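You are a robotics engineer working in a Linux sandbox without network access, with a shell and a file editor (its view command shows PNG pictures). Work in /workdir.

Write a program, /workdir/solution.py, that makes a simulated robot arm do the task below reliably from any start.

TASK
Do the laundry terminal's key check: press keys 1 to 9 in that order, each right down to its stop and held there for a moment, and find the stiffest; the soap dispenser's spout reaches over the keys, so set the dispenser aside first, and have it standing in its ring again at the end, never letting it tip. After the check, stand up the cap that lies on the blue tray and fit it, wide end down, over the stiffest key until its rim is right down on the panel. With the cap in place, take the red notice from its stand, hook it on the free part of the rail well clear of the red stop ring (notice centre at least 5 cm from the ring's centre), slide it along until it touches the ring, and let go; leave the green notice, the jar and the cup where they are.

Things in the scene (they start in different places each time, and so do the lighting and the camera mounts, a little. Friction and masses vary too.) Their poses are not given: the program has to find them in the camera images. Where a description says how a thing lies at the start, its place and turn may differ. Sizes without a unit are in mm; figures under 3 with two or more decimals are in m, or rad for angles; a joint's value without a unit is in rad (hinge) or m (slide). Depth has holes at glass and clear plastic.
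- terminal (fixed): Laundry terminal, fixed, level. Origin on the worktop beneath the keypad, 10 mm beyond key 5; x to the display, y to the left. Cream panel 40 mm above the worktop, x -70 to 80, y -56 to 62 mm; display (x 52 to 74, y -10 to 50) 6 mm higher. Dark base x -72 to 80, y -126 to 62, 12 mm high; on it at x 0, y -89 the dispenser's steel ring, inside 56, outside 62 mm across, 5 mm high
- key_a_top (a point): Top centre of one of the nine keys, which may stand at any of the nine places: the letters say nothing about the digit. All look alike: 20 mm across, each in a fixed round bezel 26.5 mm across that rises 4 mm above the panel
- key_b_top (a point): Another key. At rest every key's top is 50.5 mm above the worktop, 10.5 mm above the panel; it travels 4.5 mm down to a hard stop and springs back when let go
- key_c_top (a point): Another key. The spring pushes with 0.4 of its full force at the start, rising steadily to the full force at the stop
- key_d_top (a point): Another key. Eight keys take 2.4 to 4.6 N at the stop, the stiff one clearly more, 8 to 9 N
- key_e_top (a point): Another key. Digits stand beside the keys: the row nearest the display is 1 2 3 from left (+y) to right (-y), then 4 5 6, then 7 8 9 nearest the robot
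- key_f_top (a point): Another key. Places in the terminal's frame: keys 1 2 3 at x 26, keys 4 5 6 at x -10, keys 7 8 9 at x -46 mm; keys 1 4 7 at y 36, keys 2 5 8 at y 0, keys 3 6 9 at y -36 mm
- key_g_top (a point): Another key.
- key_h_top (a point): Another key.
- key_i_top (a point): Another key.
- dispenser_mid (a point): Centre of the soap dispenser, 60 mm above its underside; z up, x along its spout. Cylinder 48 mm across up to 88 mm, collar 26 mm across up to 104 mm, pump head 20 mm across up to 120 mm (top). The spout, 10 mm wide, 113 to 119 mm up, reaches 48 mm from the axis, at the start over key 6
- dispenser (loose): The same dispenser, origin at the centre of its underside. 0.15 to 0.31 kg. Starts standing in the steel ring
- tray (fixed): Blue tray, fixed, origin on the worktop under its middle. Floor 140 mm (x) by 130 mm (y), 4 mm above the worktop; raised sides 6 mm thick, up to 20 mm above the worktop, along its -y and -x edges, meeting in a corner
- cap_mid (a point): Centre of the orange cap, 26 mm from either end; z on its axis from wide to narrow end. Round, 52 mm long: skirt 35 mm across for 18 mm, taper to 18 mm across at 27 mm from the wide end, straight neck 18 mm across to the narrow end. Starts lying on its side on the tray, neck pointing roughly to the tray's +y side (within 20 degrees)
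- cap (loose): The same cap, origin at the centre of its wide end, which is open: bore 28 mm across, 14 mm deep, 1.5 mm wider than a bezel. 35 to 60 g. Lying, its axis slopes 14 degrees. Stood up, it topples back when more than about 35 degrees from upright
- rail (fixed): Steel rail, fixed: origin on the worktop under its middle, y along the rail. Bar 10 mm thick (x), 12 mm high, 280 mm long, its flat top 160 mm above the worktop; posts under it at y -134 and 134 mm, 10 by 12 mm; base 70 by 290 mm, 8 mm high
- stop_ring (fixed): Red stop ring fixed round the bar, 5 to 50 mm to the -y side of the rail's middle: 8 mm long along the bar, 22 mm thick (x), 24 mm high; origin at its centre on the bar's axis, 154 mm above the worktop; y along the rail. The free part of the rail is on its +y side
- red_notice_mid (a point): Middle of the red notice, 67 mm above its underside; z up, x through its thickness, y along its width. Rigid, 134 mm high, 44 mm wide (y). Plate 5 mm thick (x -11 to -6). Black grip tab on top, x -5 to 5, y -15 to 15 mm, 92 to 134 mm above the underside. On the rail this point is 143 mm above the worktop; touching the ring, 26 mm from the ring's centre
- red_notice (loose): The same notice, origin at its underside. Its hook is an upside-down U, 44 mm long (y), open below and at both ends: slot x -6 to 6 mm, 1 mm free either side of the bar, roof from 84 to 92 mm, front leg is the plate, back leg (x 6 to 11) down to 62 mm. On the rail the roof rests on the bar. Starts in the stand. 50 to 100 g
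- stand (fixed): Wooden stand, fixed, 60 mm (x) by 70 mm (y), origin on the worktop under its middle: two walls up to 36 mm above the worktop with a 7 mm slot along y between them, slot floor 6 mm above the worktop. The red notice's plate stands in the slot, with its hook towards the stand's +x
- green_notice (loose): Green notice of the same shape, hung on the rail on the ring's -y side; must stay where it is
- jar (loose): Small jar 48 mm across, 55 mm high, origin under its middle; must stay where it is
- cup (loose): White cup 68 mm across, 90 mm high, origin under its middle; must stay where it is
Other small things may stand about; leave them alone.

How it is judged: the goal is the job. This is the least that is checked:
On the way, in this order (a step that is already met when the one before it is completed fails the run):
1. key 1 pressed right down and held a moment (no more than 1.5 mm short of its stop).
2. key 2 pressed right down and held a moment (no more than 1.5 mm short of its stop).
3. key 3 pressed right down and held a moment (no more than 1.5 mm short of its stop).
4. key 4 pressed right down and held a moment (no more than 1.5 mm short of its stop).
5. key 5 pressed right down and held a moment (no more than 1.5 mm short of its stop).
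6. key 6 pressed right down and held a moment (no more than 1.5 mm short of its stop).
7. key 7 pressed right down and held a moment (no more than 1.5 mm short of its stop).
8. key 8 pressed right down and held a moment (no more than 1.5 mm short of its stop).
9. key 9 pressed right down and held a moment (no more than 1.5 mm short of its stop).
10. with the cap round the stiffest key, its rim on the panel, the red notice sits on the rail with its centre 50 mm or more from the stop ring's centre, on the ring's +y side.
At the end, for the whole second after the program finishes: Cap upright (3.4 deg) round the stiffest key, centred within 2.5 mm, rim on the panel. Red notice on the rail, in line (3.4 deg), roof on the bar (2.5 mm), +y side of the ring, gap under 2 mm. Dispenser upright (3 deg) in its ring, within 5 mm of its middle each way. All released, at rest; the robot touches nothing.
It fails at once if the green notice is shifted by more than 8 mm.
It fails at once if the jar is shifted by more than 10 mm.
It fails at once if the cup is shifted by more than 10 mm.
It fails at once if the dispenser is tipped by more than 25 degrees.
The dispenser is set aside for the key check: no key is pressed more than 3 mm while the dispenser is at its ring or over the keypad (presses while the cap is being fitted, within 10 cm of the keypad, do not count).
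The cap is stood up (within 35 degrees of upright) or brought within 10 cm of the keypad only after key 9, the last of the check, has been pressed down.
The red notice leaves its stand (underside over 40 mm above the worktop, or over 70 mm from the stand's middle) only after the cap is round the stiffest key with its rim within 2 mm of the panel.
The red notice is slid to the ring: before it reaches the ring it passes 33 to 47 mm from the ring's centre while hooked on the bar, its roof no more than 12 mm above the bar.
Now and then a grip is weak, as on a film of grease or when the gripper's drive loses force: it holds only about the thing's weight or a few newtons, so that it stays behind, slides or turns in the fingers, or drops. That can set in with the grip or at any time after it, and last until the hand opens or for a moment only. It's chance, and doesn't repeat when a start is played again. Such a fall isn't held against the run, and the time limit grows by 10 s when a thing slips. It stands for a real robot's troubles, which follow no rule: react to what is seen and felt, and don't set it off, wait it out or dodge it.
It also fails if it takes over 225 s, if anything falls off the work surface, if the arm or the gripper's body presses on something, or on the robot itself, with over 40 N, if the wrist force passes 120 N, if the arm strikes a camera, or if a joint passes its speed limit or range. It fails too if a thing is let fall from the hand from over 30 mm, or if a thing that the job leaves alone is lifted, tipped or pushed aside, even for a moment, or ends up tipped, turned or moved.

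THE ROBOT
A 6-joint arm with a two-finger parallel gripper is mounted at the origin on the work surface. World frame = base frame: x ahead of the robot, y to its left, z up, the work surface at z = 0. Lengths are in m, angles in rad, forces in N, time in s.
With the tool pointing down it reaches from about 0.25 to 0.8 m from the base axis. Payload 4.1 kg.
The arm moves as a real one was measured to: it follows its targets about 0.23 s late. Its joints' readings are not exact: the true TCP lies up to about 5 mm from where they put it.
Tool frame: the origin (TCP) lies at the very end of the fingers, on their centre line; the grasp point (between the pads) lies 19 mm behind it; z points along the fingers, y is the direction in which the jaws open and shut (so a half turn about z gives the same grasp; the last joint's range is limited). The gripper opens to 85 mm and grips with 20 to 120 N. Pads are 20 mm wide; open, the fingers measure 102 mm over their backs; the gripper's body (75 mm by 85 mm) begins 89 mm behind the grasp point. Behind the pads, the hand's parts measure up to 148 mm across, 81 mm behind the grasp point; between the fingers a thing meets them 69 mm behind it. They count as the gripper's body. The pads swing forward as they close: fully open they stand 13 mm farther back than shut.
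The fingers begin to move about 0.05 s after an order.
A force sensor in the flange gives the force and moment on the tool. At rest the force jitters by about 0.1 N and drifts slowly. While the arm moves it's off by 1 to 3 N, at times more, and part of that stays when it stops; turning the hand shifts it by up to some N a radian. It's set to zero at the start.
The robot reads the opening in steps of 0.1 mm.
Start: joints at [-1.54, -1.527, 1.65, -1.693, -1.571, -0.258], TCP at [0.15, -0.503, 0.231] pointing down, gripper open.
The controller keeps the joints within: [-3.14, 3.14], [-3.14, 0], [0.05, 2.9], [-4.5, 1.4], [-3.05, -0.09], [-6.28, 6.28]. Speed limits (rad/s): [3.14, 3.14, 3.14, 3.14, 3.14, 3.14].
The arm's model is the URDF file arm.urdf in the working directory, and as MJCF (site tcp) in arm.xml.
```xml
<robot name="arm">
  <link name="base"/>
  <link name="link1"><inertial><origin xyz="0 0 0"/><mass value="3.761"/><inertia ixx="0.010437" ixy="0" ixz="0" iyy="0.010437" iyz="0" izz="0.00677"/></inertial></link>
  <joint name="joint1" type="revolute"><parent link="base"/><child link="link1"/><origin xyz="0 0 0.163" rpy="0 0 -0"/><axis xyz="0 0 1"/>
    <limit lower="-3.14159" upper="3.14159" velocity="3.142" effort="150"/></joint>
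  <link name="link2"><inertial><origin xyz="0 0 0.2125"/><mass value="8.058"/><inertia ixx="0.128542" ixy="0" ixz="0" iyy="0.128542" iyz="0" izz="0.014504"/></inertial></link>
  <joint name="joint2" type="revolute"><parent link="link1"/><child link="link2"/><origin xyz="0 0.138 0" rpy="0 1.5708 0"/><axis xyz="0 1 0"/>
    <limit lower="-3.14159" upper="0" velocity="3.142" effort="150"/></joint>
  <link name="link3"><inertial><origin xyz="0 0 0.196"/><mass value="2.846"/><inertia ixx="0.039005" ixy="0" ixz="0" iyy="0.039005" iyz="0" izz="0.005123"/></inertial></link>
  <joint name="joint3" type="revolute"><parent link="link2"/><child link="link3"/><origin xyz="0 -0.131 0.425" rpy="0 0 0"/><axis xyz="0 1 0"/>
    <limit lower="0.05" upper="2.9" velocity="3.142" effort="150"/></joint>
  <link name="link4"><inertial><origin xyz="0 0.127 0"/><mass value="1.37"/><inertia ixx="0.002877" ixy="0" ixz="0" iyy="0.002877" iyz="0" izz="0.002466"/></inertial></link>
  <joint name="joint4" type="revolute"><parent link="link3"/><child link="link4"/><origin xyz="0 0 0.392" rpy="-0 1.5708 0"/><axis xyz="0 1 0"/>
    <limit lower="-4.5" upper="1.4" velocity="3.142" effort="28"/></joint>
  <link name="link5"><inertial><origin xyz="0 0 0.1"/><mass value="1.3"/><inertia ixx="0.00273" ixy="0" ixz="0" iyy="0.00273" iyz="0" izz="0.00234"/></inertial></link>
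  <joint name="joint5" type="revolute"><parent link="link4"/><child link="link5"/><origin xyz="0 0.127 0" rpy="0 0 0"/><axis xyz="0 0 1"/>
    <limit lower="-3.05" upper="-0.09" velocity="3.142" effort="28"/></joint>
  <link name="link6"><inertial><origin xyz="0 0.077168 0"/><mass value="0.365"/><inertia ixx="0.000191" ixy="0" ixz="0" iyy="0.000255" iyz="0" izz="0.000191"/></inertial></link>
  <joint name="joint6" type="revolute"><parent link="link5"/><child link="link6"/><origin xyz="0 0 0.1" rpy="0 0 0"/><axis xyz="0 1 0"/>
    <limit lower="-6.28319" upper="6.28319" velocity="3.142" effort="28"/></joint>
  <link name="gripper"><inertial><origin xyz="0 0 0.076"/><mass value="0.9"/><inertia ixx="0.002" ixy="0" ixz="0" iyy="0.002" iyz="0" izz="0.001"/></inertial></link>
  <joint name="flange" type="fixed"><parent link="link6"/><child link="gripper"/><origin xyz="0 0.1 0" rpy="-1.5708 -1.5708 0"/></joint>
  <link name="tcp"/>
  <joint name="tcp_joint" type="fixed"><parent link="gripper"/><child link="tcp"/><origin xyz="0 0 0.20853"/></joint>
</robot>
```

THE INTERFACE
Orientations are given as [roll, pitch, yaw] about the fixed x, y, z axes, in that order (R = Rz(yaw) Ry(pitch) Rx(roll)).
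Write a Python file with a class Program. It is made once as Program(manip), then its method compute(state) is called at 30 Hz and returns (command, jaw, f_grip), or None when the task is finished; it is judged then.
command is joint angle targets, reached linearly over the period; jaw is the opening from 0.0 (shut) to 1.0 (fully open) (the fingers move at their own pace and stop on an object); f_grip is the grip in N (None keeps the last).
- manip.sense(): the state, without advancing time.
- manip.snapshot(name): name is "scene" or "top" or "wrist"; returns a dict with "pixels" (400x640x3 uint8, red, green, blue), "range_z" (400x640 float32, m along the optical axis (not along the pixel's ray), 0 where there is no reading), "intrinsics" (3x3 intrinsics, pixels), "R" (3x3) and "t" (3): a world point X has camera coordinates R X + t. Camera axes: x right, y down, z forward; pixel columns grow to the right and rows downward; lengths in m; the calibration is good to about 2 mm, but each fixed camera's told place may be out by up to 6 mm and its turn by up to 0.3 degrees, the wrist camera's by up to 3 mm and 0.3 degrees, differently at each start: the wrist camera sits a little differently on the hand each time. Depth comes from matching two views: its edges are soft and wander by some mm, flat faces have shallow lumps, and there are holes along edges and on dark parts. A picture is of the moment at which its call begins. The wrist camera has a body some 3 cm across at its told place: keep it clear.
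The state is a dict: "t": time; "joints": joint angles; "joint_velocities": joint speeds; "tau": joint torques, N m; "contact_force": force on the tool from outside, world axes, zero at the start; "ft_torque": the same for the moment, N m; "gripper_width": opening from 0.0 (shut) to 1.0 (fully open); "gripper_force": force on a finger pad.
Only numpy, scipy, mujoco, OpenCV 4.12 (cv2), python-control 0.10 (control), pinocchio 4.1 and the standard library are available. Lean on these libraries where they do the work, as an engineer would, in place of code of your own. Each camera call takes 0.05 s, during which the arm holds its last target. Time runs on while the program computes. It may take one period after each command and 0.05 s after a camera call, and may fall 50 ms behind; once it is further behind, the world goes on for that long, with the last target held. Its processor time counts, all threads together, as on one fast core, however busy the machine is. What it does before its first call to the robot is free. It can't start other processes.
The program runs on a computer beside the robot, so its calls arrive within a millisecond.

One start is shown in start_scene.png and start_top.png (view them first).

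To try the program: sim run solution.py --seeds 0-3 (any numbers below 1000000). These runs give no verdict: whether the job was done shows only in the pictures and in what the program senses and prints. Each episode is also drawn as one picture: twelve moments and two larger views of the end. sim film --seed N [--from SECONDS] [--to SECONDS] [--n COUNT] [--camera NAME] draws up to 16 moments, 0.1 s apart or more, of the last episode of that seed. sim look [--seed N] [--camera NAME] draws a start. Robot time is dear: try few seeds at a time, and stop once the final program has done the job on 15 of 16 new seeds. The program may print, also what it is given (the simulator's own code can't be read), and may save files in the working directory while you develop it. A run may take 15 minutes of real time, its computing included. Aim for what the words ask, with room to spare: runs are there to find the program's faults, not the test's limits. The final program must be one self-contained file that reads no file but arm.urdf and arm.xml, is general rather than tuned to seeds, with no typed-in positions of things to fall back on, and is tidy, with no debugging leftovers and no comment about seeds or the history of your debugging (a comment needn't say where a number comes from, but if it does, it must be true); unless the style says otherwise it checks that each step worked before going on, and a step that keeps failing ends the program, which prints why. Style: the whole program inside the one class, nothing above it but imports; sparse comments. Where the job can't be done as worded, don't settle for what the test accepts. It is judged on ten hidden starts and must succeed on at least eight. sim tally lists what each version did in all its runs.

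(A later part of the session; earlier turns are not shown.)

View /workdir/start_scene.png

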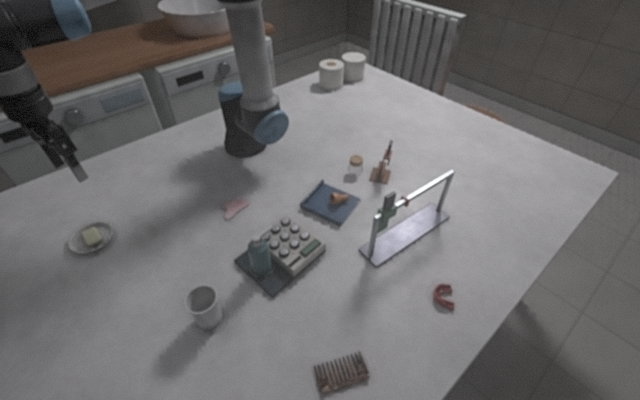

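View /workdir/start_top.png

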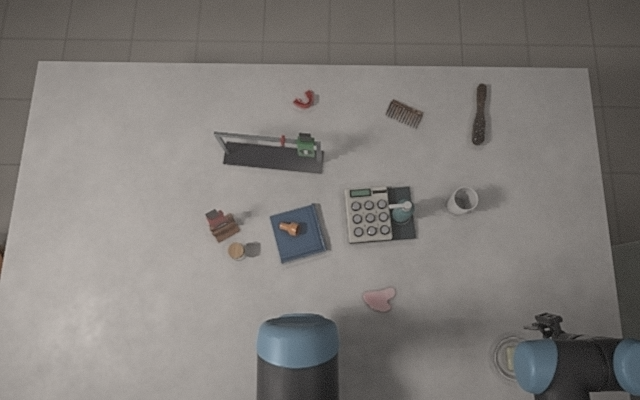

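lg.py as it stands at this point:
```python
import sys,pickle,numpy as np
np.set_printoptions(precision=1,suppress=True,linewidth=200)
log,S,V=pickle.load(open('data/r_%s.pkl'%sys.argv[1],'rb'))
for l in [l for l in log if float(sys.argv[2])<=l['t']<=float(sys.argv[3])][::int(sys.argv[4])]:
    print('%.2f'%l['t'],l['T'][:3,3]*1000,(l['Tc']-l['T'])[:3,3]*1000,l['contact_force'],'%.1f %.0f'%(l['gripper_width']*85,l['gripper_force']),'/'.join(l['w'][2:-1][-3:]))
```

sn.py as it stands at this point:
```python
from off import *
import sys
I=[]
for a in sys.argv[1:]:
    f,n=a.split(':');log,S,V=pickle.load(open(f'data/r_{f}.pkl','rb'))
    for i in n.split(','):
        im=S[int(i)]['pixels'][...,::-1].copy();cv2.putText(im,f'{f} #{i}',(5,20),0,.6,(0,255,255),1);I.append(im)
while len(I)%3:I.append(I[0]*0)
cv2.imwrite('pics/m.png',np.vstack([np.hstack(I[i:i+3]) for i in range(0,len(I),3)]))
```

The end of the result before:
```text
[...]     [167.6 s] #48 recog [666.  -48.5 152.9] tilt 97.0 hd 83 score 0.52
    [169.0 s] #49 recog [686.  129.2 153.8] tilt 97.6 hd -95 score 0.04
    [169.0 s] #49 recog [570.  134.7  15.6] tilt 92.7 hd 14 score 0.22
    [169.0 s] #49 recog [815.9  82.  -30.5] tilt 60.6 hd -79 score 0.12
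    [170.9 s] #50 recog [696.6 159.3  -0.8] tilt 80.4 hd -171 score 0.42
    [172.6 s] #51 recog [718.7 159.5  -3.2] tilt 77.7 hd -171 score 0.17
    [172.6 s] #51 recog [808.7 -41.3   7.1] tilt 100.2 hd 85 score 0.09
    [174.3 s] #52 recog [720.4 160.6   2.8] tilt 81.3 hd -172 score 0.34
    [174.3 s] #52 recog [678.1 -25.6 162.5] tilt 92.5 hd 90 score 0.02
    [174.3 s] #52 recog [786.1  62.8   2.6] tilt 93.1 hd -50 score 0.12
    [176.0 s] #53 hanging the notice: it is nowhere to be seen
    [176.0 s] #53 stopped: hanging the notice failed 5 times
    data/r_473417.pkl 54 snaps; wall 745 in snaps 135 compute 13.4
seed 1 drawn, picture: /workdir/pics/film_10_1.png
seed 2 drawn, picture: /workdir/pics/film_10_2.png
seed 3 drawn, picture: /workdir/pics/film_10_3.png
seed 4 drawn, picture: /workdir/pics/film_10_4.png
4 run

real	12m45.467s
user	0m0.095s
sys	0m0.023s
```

```bash
cd /workdir; ls -la data; python - <<'E'
import pickle
for f in ('54120','473417'):
    u=pickle._Unpickler(open(f'data/r_{f}.pkl','rb'))
    try: u.load()
    except Exception as e: print(type(e))
    D=[o for o in u.memo.values() if isinstance(o,dict)]
    log=[d for d in D if 'Tc' in d];S=[d for d in D if 'pixels' in d];print(len(log),len(S))
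    pickle.dump((log,S,{}),open(f'data/r_{f}.pkl','wb'))
E
python lg.py 473417 84.6 87.6 2; python lg.py 473417 91.6 93.3 3; echo; python lg.py 646203 11.5 25 12; python sn.py 473417:19,21,29,30,36,28 54120:27,28,31 925574:24,25 646203:13
```

View /workdir/pics/m.png

```text
total 354920
drwxr-xr-x 2 agent agent     4096 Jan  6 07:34 .
drwxr-xr-x 5 agent agent     4096 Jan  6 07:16 ..
-rw-r--r-- 1 agent agent 32982779 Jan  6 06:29 p_54120.pkl
-rw-r--r-- 1 agent agent 32966919 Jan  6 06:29 p_636429.pkl
-rw-r--r-- 1 agent agent 67108864 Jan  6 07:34 r_473417.pkl
-rw-r--r-- 1 agent agent 67108864 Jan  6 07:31 r_54120.pkl
-rw-r--r-- 1 agent agent 58488203 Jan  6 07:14 r_636429.pkl
-rw-r--r-- 1 agent agent 37157151 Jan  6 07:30 r_646203.pkl
-rw-r--r-- 1 agent agent 62230498 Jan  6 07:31 r_925574.pkl
-rw-r--r-- 1 agent agent  5377828 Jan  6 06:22 start_636429.pkl
<class 'EOFError'>
3980 34
<class 'EOFError'>
4879 34
84.62 [ 455.7 -479.1   48.4] [ 0.  -0.  -0.2] [7.5 2.8 0.2] 85.0 0 move_dispenser/pick/settle
84.69 [ 455.7 -479.1   48.3] [ 0.  -0.  -0.1] [7.5 2.8 0.2] 85.0 0 move_dispenser/pick
84.76 [ 455.7 -479.1   48.2] [ 0. -0. -0.] [7.7 2.8 0.3] 83.7 0 move_dispenser/pick
84.83 [ 455.7 -479.1   48.2] [-0. -0. -0.] [7.6 3.  0.2] 74.1 0 move_dispenser/pick
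84.89 [ 455.7 -479.1   48.2] [-0. -0. -0.] [7.6 2.9 0.4] 64.2 0 move_dispenser/pick
84.96 [ 455.7 -479.2   48.2] [-0.  0. -0.] [7.7 2.8 0.1] 56.3 0 move_dispenser/pick
85.03 [ 455.7 -479.1   48.2] [ 0. -0.  0.] [7.8 2.9 0.3] 56.0 0 move_dispenser/pick
85.09 [ 455.7 -479.1   48.2] [ 0. -0.  0.] [7.8 2.8 0.6] 56.0 0 move_dispenser
85.16 [ 455.7 -479.1   48.2] [-0. -0. -0.] [7.6 3.  0.1] 56.0 0 move_dispenser
85.22 [ 455.7 -479.1   48.2] [ 0. -0.  0.] [7.5 3.  0.5] 53.8 0 move_dispenser
85.29 [ 455.7 -479.1   48.2] [-0. -0.  0.] [7.6 2.8 0.4] 51.2 0 move_dispenser
85.36 [ 455.7 -479.2   48.2] [-0.1  0.  -0. ] [9.  2.6 1.5] 48.5 0 move_dispenser
85.42 [ 455.8 -479.3   48.5] [-0.1  0.2 -0.4] [6.4 4.3 6.9] 46.3 30 move_dispenser/pick
85.49 [ 455.9 -479.5   48.9] [-0.2  0.3 -0.7] [6.9 3.2 5.8] 44.9 61 move_dispenser/pick
85.56 [ 455.9 -479.5   48.9] [-0.2  0.4 -0.7] [7.2 3.5 7.8] 44.9 61 move_dispenser/pick
85.62 [ 455.9 -479.5   48.9] [-0.2  0.3 -0.7] [7.3 3.2 6.3] 44.9 62 move_dispenser/pick
85.69 [ 455.8 -479.4   48.7] [-0.1  0.3  0.1] [7.3 3.1 0.6] 46.7 22 lift/move/follow
85.76 [ 455.8 -479.3   48.5] [-0.1  0.1  3.5] [7.9 2.4 0.9] 46.8 20 lift/move/follow
85.83 [ 455.6 -479.    48.9] [ 0.  -0.1  9.1] [ 7.9  2.8 -2.4] 46.9 18 lift/move/follow
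85.89 [ 455.5 -478.9   51.3] [ 0.1 -0.2 13.6] [ 8.1  2.6 -2.4] 46.9 10 lift/move/follow
85.96 [ 455.6 -479.    56.2] [ 0.1 -0.2 14.7] [ 7.4  2.3 -2.3] 46.9 8 lift/move/follow
86.03 [ 455.6 -479.    62.4] [ 0.  -0.1 11.7] [ 7.6  3.4 -2. ] 46.5 14 lift/move/follow
86.09 [ 455.7 -479.2   68.1] [0.  0.  6.6] [ 7.3  3.  -1.3] 46.1 17 lift/move/follow
86.16 [ 455.7 -479.2   71.9] [-0.   0.1  2.8] [ 7.   2.8 -1.4] 45.9 18 inspect_grip/settle/wait
86.22 [ 455.7 -479.2   73.6] [-0.   0.1  1.1] [ 7.2  2.3 -1.6] 45.8 18 inspect_grip/settle/wait
86.29 [ 455.7 -479.1   74.2] [ 0.  -0.   0.6] [ 8.   2.6 -1.7] 45.8 18 inspect_grip/inspect_grip/settle
86.36 [ 455.7 -479.1   74.4] [ 0.  -0.   0.3] [ 8.   2.6 -1.6] 45.8 18 inspect_grip/inspect_grip/settle
86.77 [ 455.6 -479.1   74.6] [ 0.  -0.1  0.2] [ 7.9  2.7 -1.7] 45.8 18 tare/settle/wait
86.83 [ 455.6 -479.1   74.6] [ 0.  -0.1  0.1] [ 7.9  2.8 -1.9] 45.8 18 tare/settle/wait
86.90 [ 455.6 -479.1   74.6] [ 0.  -0.   0.1] [ 7.8  2.8 -1.9] 45.8 18 feel/tare/force
86.97 [ 455.6 -479.1   74.6] [ 0.  -0.1  0.1] [ 7.8  2.7 -1.7] 45.8 18 feel/tare/force
87.03 [ 455.7 -479.1   74.6] [ 0.  -0.1 -0.7] [ 7.9  2.6 -1.7] 45.8 18 recover/feel/feel
87.10 [ 455.7 -479.1   74.5] [-0.  -0.  -0.8] [7.2 3.3 0.7] 45.8 18 recover/feel/feel
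87.17 [ 455.7 -479.2   74.3] [-0.   0.  -0.5] [6.8 3.  1.3] 45.8 18 recover/feel/feel
87.23 [ 455.7 -479.2   74. ] [-0.   0.1 -0.3] [6.8 3.2 1.6] 45.8 18 recover/feel/feel
87.30 [ 455.7 -479.2   73.9] [-0.   0.1  0. ] [7.  2.8 1.7] 45.8 18 feel/feel/wait
87.37 [ 455.7 -479.2   74. ] [-0.   0.1  0. ] [ 7.3  2.5 -0.1] 45.8 18 feel/feel/wait
87.43 [ 455.6 -479.2   73.9] [0.  0.1 0. ] [ 7.6  2.6 -0.5] 45.8 18 feel/feel/wait
87.50 [ 455.7 -479.2   74. ] [-0.  0. -0.] [ 7.6  2.5 -0.5] 45.8 18 feel/feel/wait
87.57 [ 455.7 -479.2   74. ] [0.  0.1 0. ] [ 7.7  2.4 -0.7] 45.8 18 recover/let_go
91.62 [ 456.2 -479.    48.7] [-0. -0. -0.] [7.8 2.  0.1] 74.1 0 move_dispenser/pick
91.72 [ 456.2 -479.    48.7] [-0.  0. -0.] [7.7 2.3 0.3] 59.2 0 move_dispenser/pick
91.82 [ 456.2 -479.    48.7] [-0.  0. -0.] [7.9 2.1 0.5] 56.0 0 move_dispenser/pick
91.92 [ 456.2 -479.    48.7] [-0.  0. -0.] [7.8 2.  0.3] 56.0 0 move_dispenser
92.02 [ 456.2 -479.    48.7] [-0. -0.  0.] [7.9 2.  0. ] 53.8 0 move_dispenser
92.12 [ 456.2 -479.    48.7] [-0.  0. -0.] [7.6 2.2 0.3] 49.8 0 move_dispenser
92.22 [ 456.3 -479.2   49. ] [-0.1  0.1 -0.3] [6.9 3.  6.1] 46.3 30 move_dispenser/pick
92.32 [ 456.3 -479.4   49.3] [-0.2  0.3 -0.7] [7.2 2.9 7.5] 44.9 61 move_dispenser/pick
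92.42 [ 456.3 -479.4   49.3] [-0.2  0.3 -0.7] [7.5 2.2 6.7] 44.9 61 move_dispenser/pick
92.52 [ 456.3 -479.2   49. ] [-0.1  0.1  1.5] [8.3 1.5 1.8] 47.1 14 lift/move/follow
92.62 [ 456.1 -479.    49.4] [ 0.1 -0.1  8.9] [ 7.8  1.7 -0.8] 47.5 8 lift/move/follow
92.72 [ 456.  -478.9   53.9] [ 0.1 -0.2 14.4] [ 8.   1.9 -0.9] 47.5 3 lift/move/follow
92.82 [ 456.1 -479.    62.6] [ 0.  -0.1 11.5] [ 7.   2.  -1.4] 47.0 5 lift/move/follow
92.92 [ 456.2 -479.1   70.4] [-0.   0.1  4.3] [ 7.2  2.1 -0.5] 46.7 8 inspect_grip/settle/wait
93.02 [ 456.2 -479.1   73.7] [-0.   0.1  1. ] [ 7.1  2.1 -0.9] 46.7 8 inspect_grip/settle/wait
93.12 [ 456.2 -479.1   74.4] [-0.   0.   0.3] [ 7.7  1.6 -1. ] 46.6 8 inspect_grip/inspect_grip/settle
93.22 [ 456.2 -479.1   74.6] [-0.   0.   0.1] [ 7.4  1.6 -1.5] 46.6 8 tare/settle/wait

11.51 [ 579.7 -314.2   76.4] [-0.  0.  1.] [-2.7 -2.  -2.4] 44.6 61 inspect_grip/inspect_grip/settle
12.12 [ 579.6 -314.1   77.5] [ 0.1 -0.1  0.9] [-2.6 -2.  -2.3] 44.6 61 move_dispenser/travel/follow
12.62 [ 579.6 -314.1   84.1] [ 0.1 -0.1  5.2] [-2.1 -2.1 -2.6] 44.6 61 move_dispenser/travel/follow
13.17 [ 579.6 -314.1  106.2] [ 0.1 -0.1  7. ] [-2.7 -2.2 -2.2] 44.6 61 move_dispenser/travel/follow
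13.67 [ 579.6 -314.1  134.1] [ 0.  -0.1  8.5] [-2.6 -2.6 -2.2] 45.4 45 move_dispenser/travel/follow
14.17 [ 579.6 -314.1  159.6] [ 0.1 -0.1  6.8] [-2.9 -2.  -2.2] 45.4 45 move_dispenser/travel/follow
14.72 [ 579.6 -314.2  175.7] [ 0.  -0.   1.6] [-3.2 -1.9 -2.1] 45.4 45 move_dispenser/travel/follow
15.22 [ 579.6 -314.2  178.2] [ 0.  -0.1  0.2] [-2.8 -2.4 -2.4] 45.4 45 move_dispenser/travel/follow
15.72 [ 578.1 -315.1  178.2] [-1.8 -1.2  0.2] [-1.9 -2.4 -2.3] 45.4 45 move_dispenser/travel/follow
16.27 [ 569.  -320.7  178.2] [-3.8 -2.4  0.2] [-2.1 -1.9 -1.2] 45.4 45 move_dispenser/travel/follow
16.77 [ 552.6 -330.9  178.2] [-6.7 -4.3  0.2] [-2.1 -2.  -1.9] 45.4 45 move_dispenser/travel/follow
17.32 [ 527.6 -346.5  178.2] [-6.1 -3.9  0.2] [-2.3 -2.7 -2.7] 45.4 45 move_dispenser/travel/follow
17.82 [ 503.6 -361.4  178.2] [-6.7 -4.3  0.1] [-2.2 -1.4 -1.8] 45.4 45 move_dispenser/travel/follow
18.32 [ 482.7 -374.4  178.2] [-5.7 -3.7  0.2] [-1.4 -1.4 -1.1] 45.4 45 move_dispenser/travel/follow
18.87 [ 467.3 -384.   178.2] [-2.2 -1.5  0.2] [-2.5 -1.8 -1.7] 45.4 45 move_dispenser/travel/follow
19.37 [ 461.7 -387.5  178.2] [-0.4 -0.3  0.2] [-2.4 -2.1 -1.7] 45.4 45 move_dispenser/travel/follow
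19.92 [ 461.1 -387.8  178.1] [ 0.1 -0.  -0.4] [-2.5 -2.2 -1.6] 45.4 45 move_dispenser/travel/follow
20.42 [ 461.1 -387.8  172.1] [ 0.1 -0.1 -4.1] [-2.7 -2.4 -2.1] 45.4 45 move_dispenser/travel/follow
20.92 [ 461.2 -387.8  153.9] [ 0.  -0.1 -8.6] [-2.2 -1.9 -0.6] 45.4 45 move_dispenser/travel/follow
21.47 [ 461.1 -387.8  123.7] [ 0.1 -0.1 -7.5] [-2.5 -1.2 -1.6] 45.4 45 move_dispenser/travel/follow
21.97 [ 461.1 -387.8   98. ] [ 0.1 -0.1 -6.3] [-2.6 -1.6 -1.5] 45.4 45 move_dispenser/travel/follow
22.52 [ 461.1 -387.8   81.2] [ 0.1 -0.1 -1.4] [-2.5 -2.3 -1.5] 45.4 45 move_dispenser/travel/follow
23.02 [ 461.1 -387.8   78.2] [ 0.1 -0.1  0.2] [-2.2 -2.2 -1.6] 45.4 45 inspect_grip/settle/wait
23.47 [ 461.3 -387.5   68.1] [ 0.1  0.2 -8.1] [-2.6 -1.7 -2.4] 45.4 45 move_dispenser/move/follow
23.87 [ 461.3 -387.2   55.2] [ 0.1 -0.1 -0.2] [-2.5 -1.7 -1.3] 45.4 45 feel/tare/settle
24.27 [ 461.4 -387.2   54.7] [ 0.  -0.1 -0.7] [-2.7 -1.7 -1.5] 45.4 45 set_down/feel/feel
24.67 [ 461.4 -387.2   52.4] [ 0.1 -0.1 -0.8] [-2.2 -2.2 -1.4] 45.4 45 set_down/feel/feel
Traceback (most recent call last):
  File "/workdir/sn.py", line 7, in <module>
    im=S[int(i)]['pixels'][...,::-1].copy();cv2.putText(im,f'{f} #{i}',(5,20),0,.6,(0,255,255),1);I.append(im)
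       ~^^^^^^^^
IndexError: list index out of range
```

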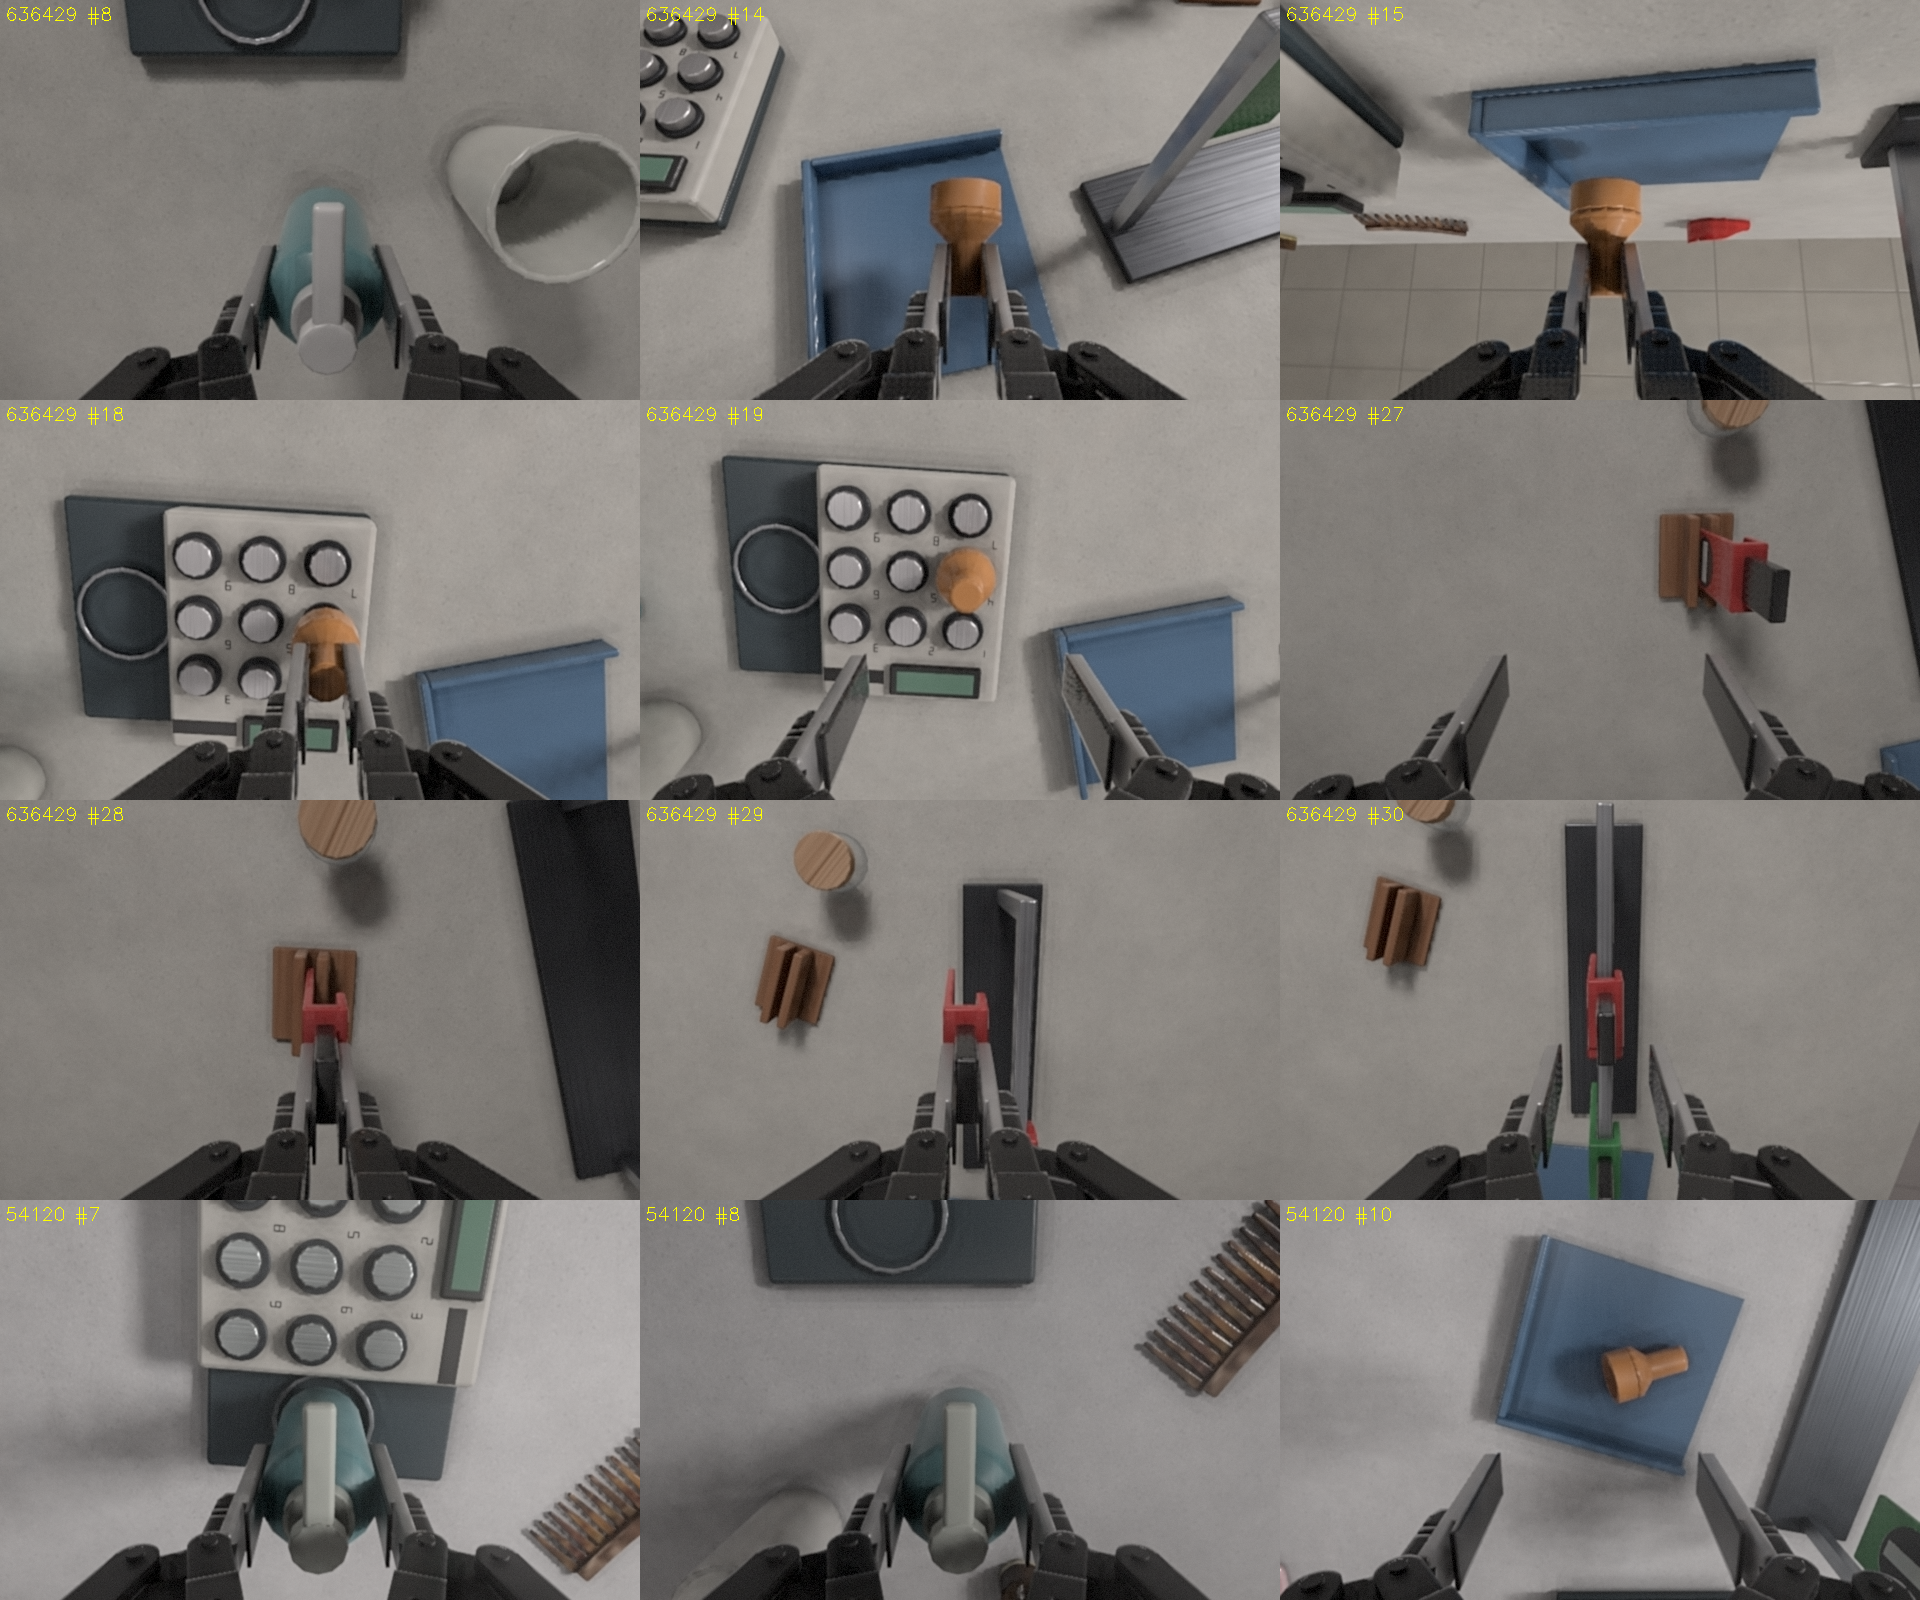

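```bash
cd /workdir; python sn.py 473417:28,29,30 54120:27,28,31 925574:24,25 646203:13
```

View /workdir/pics/m.png

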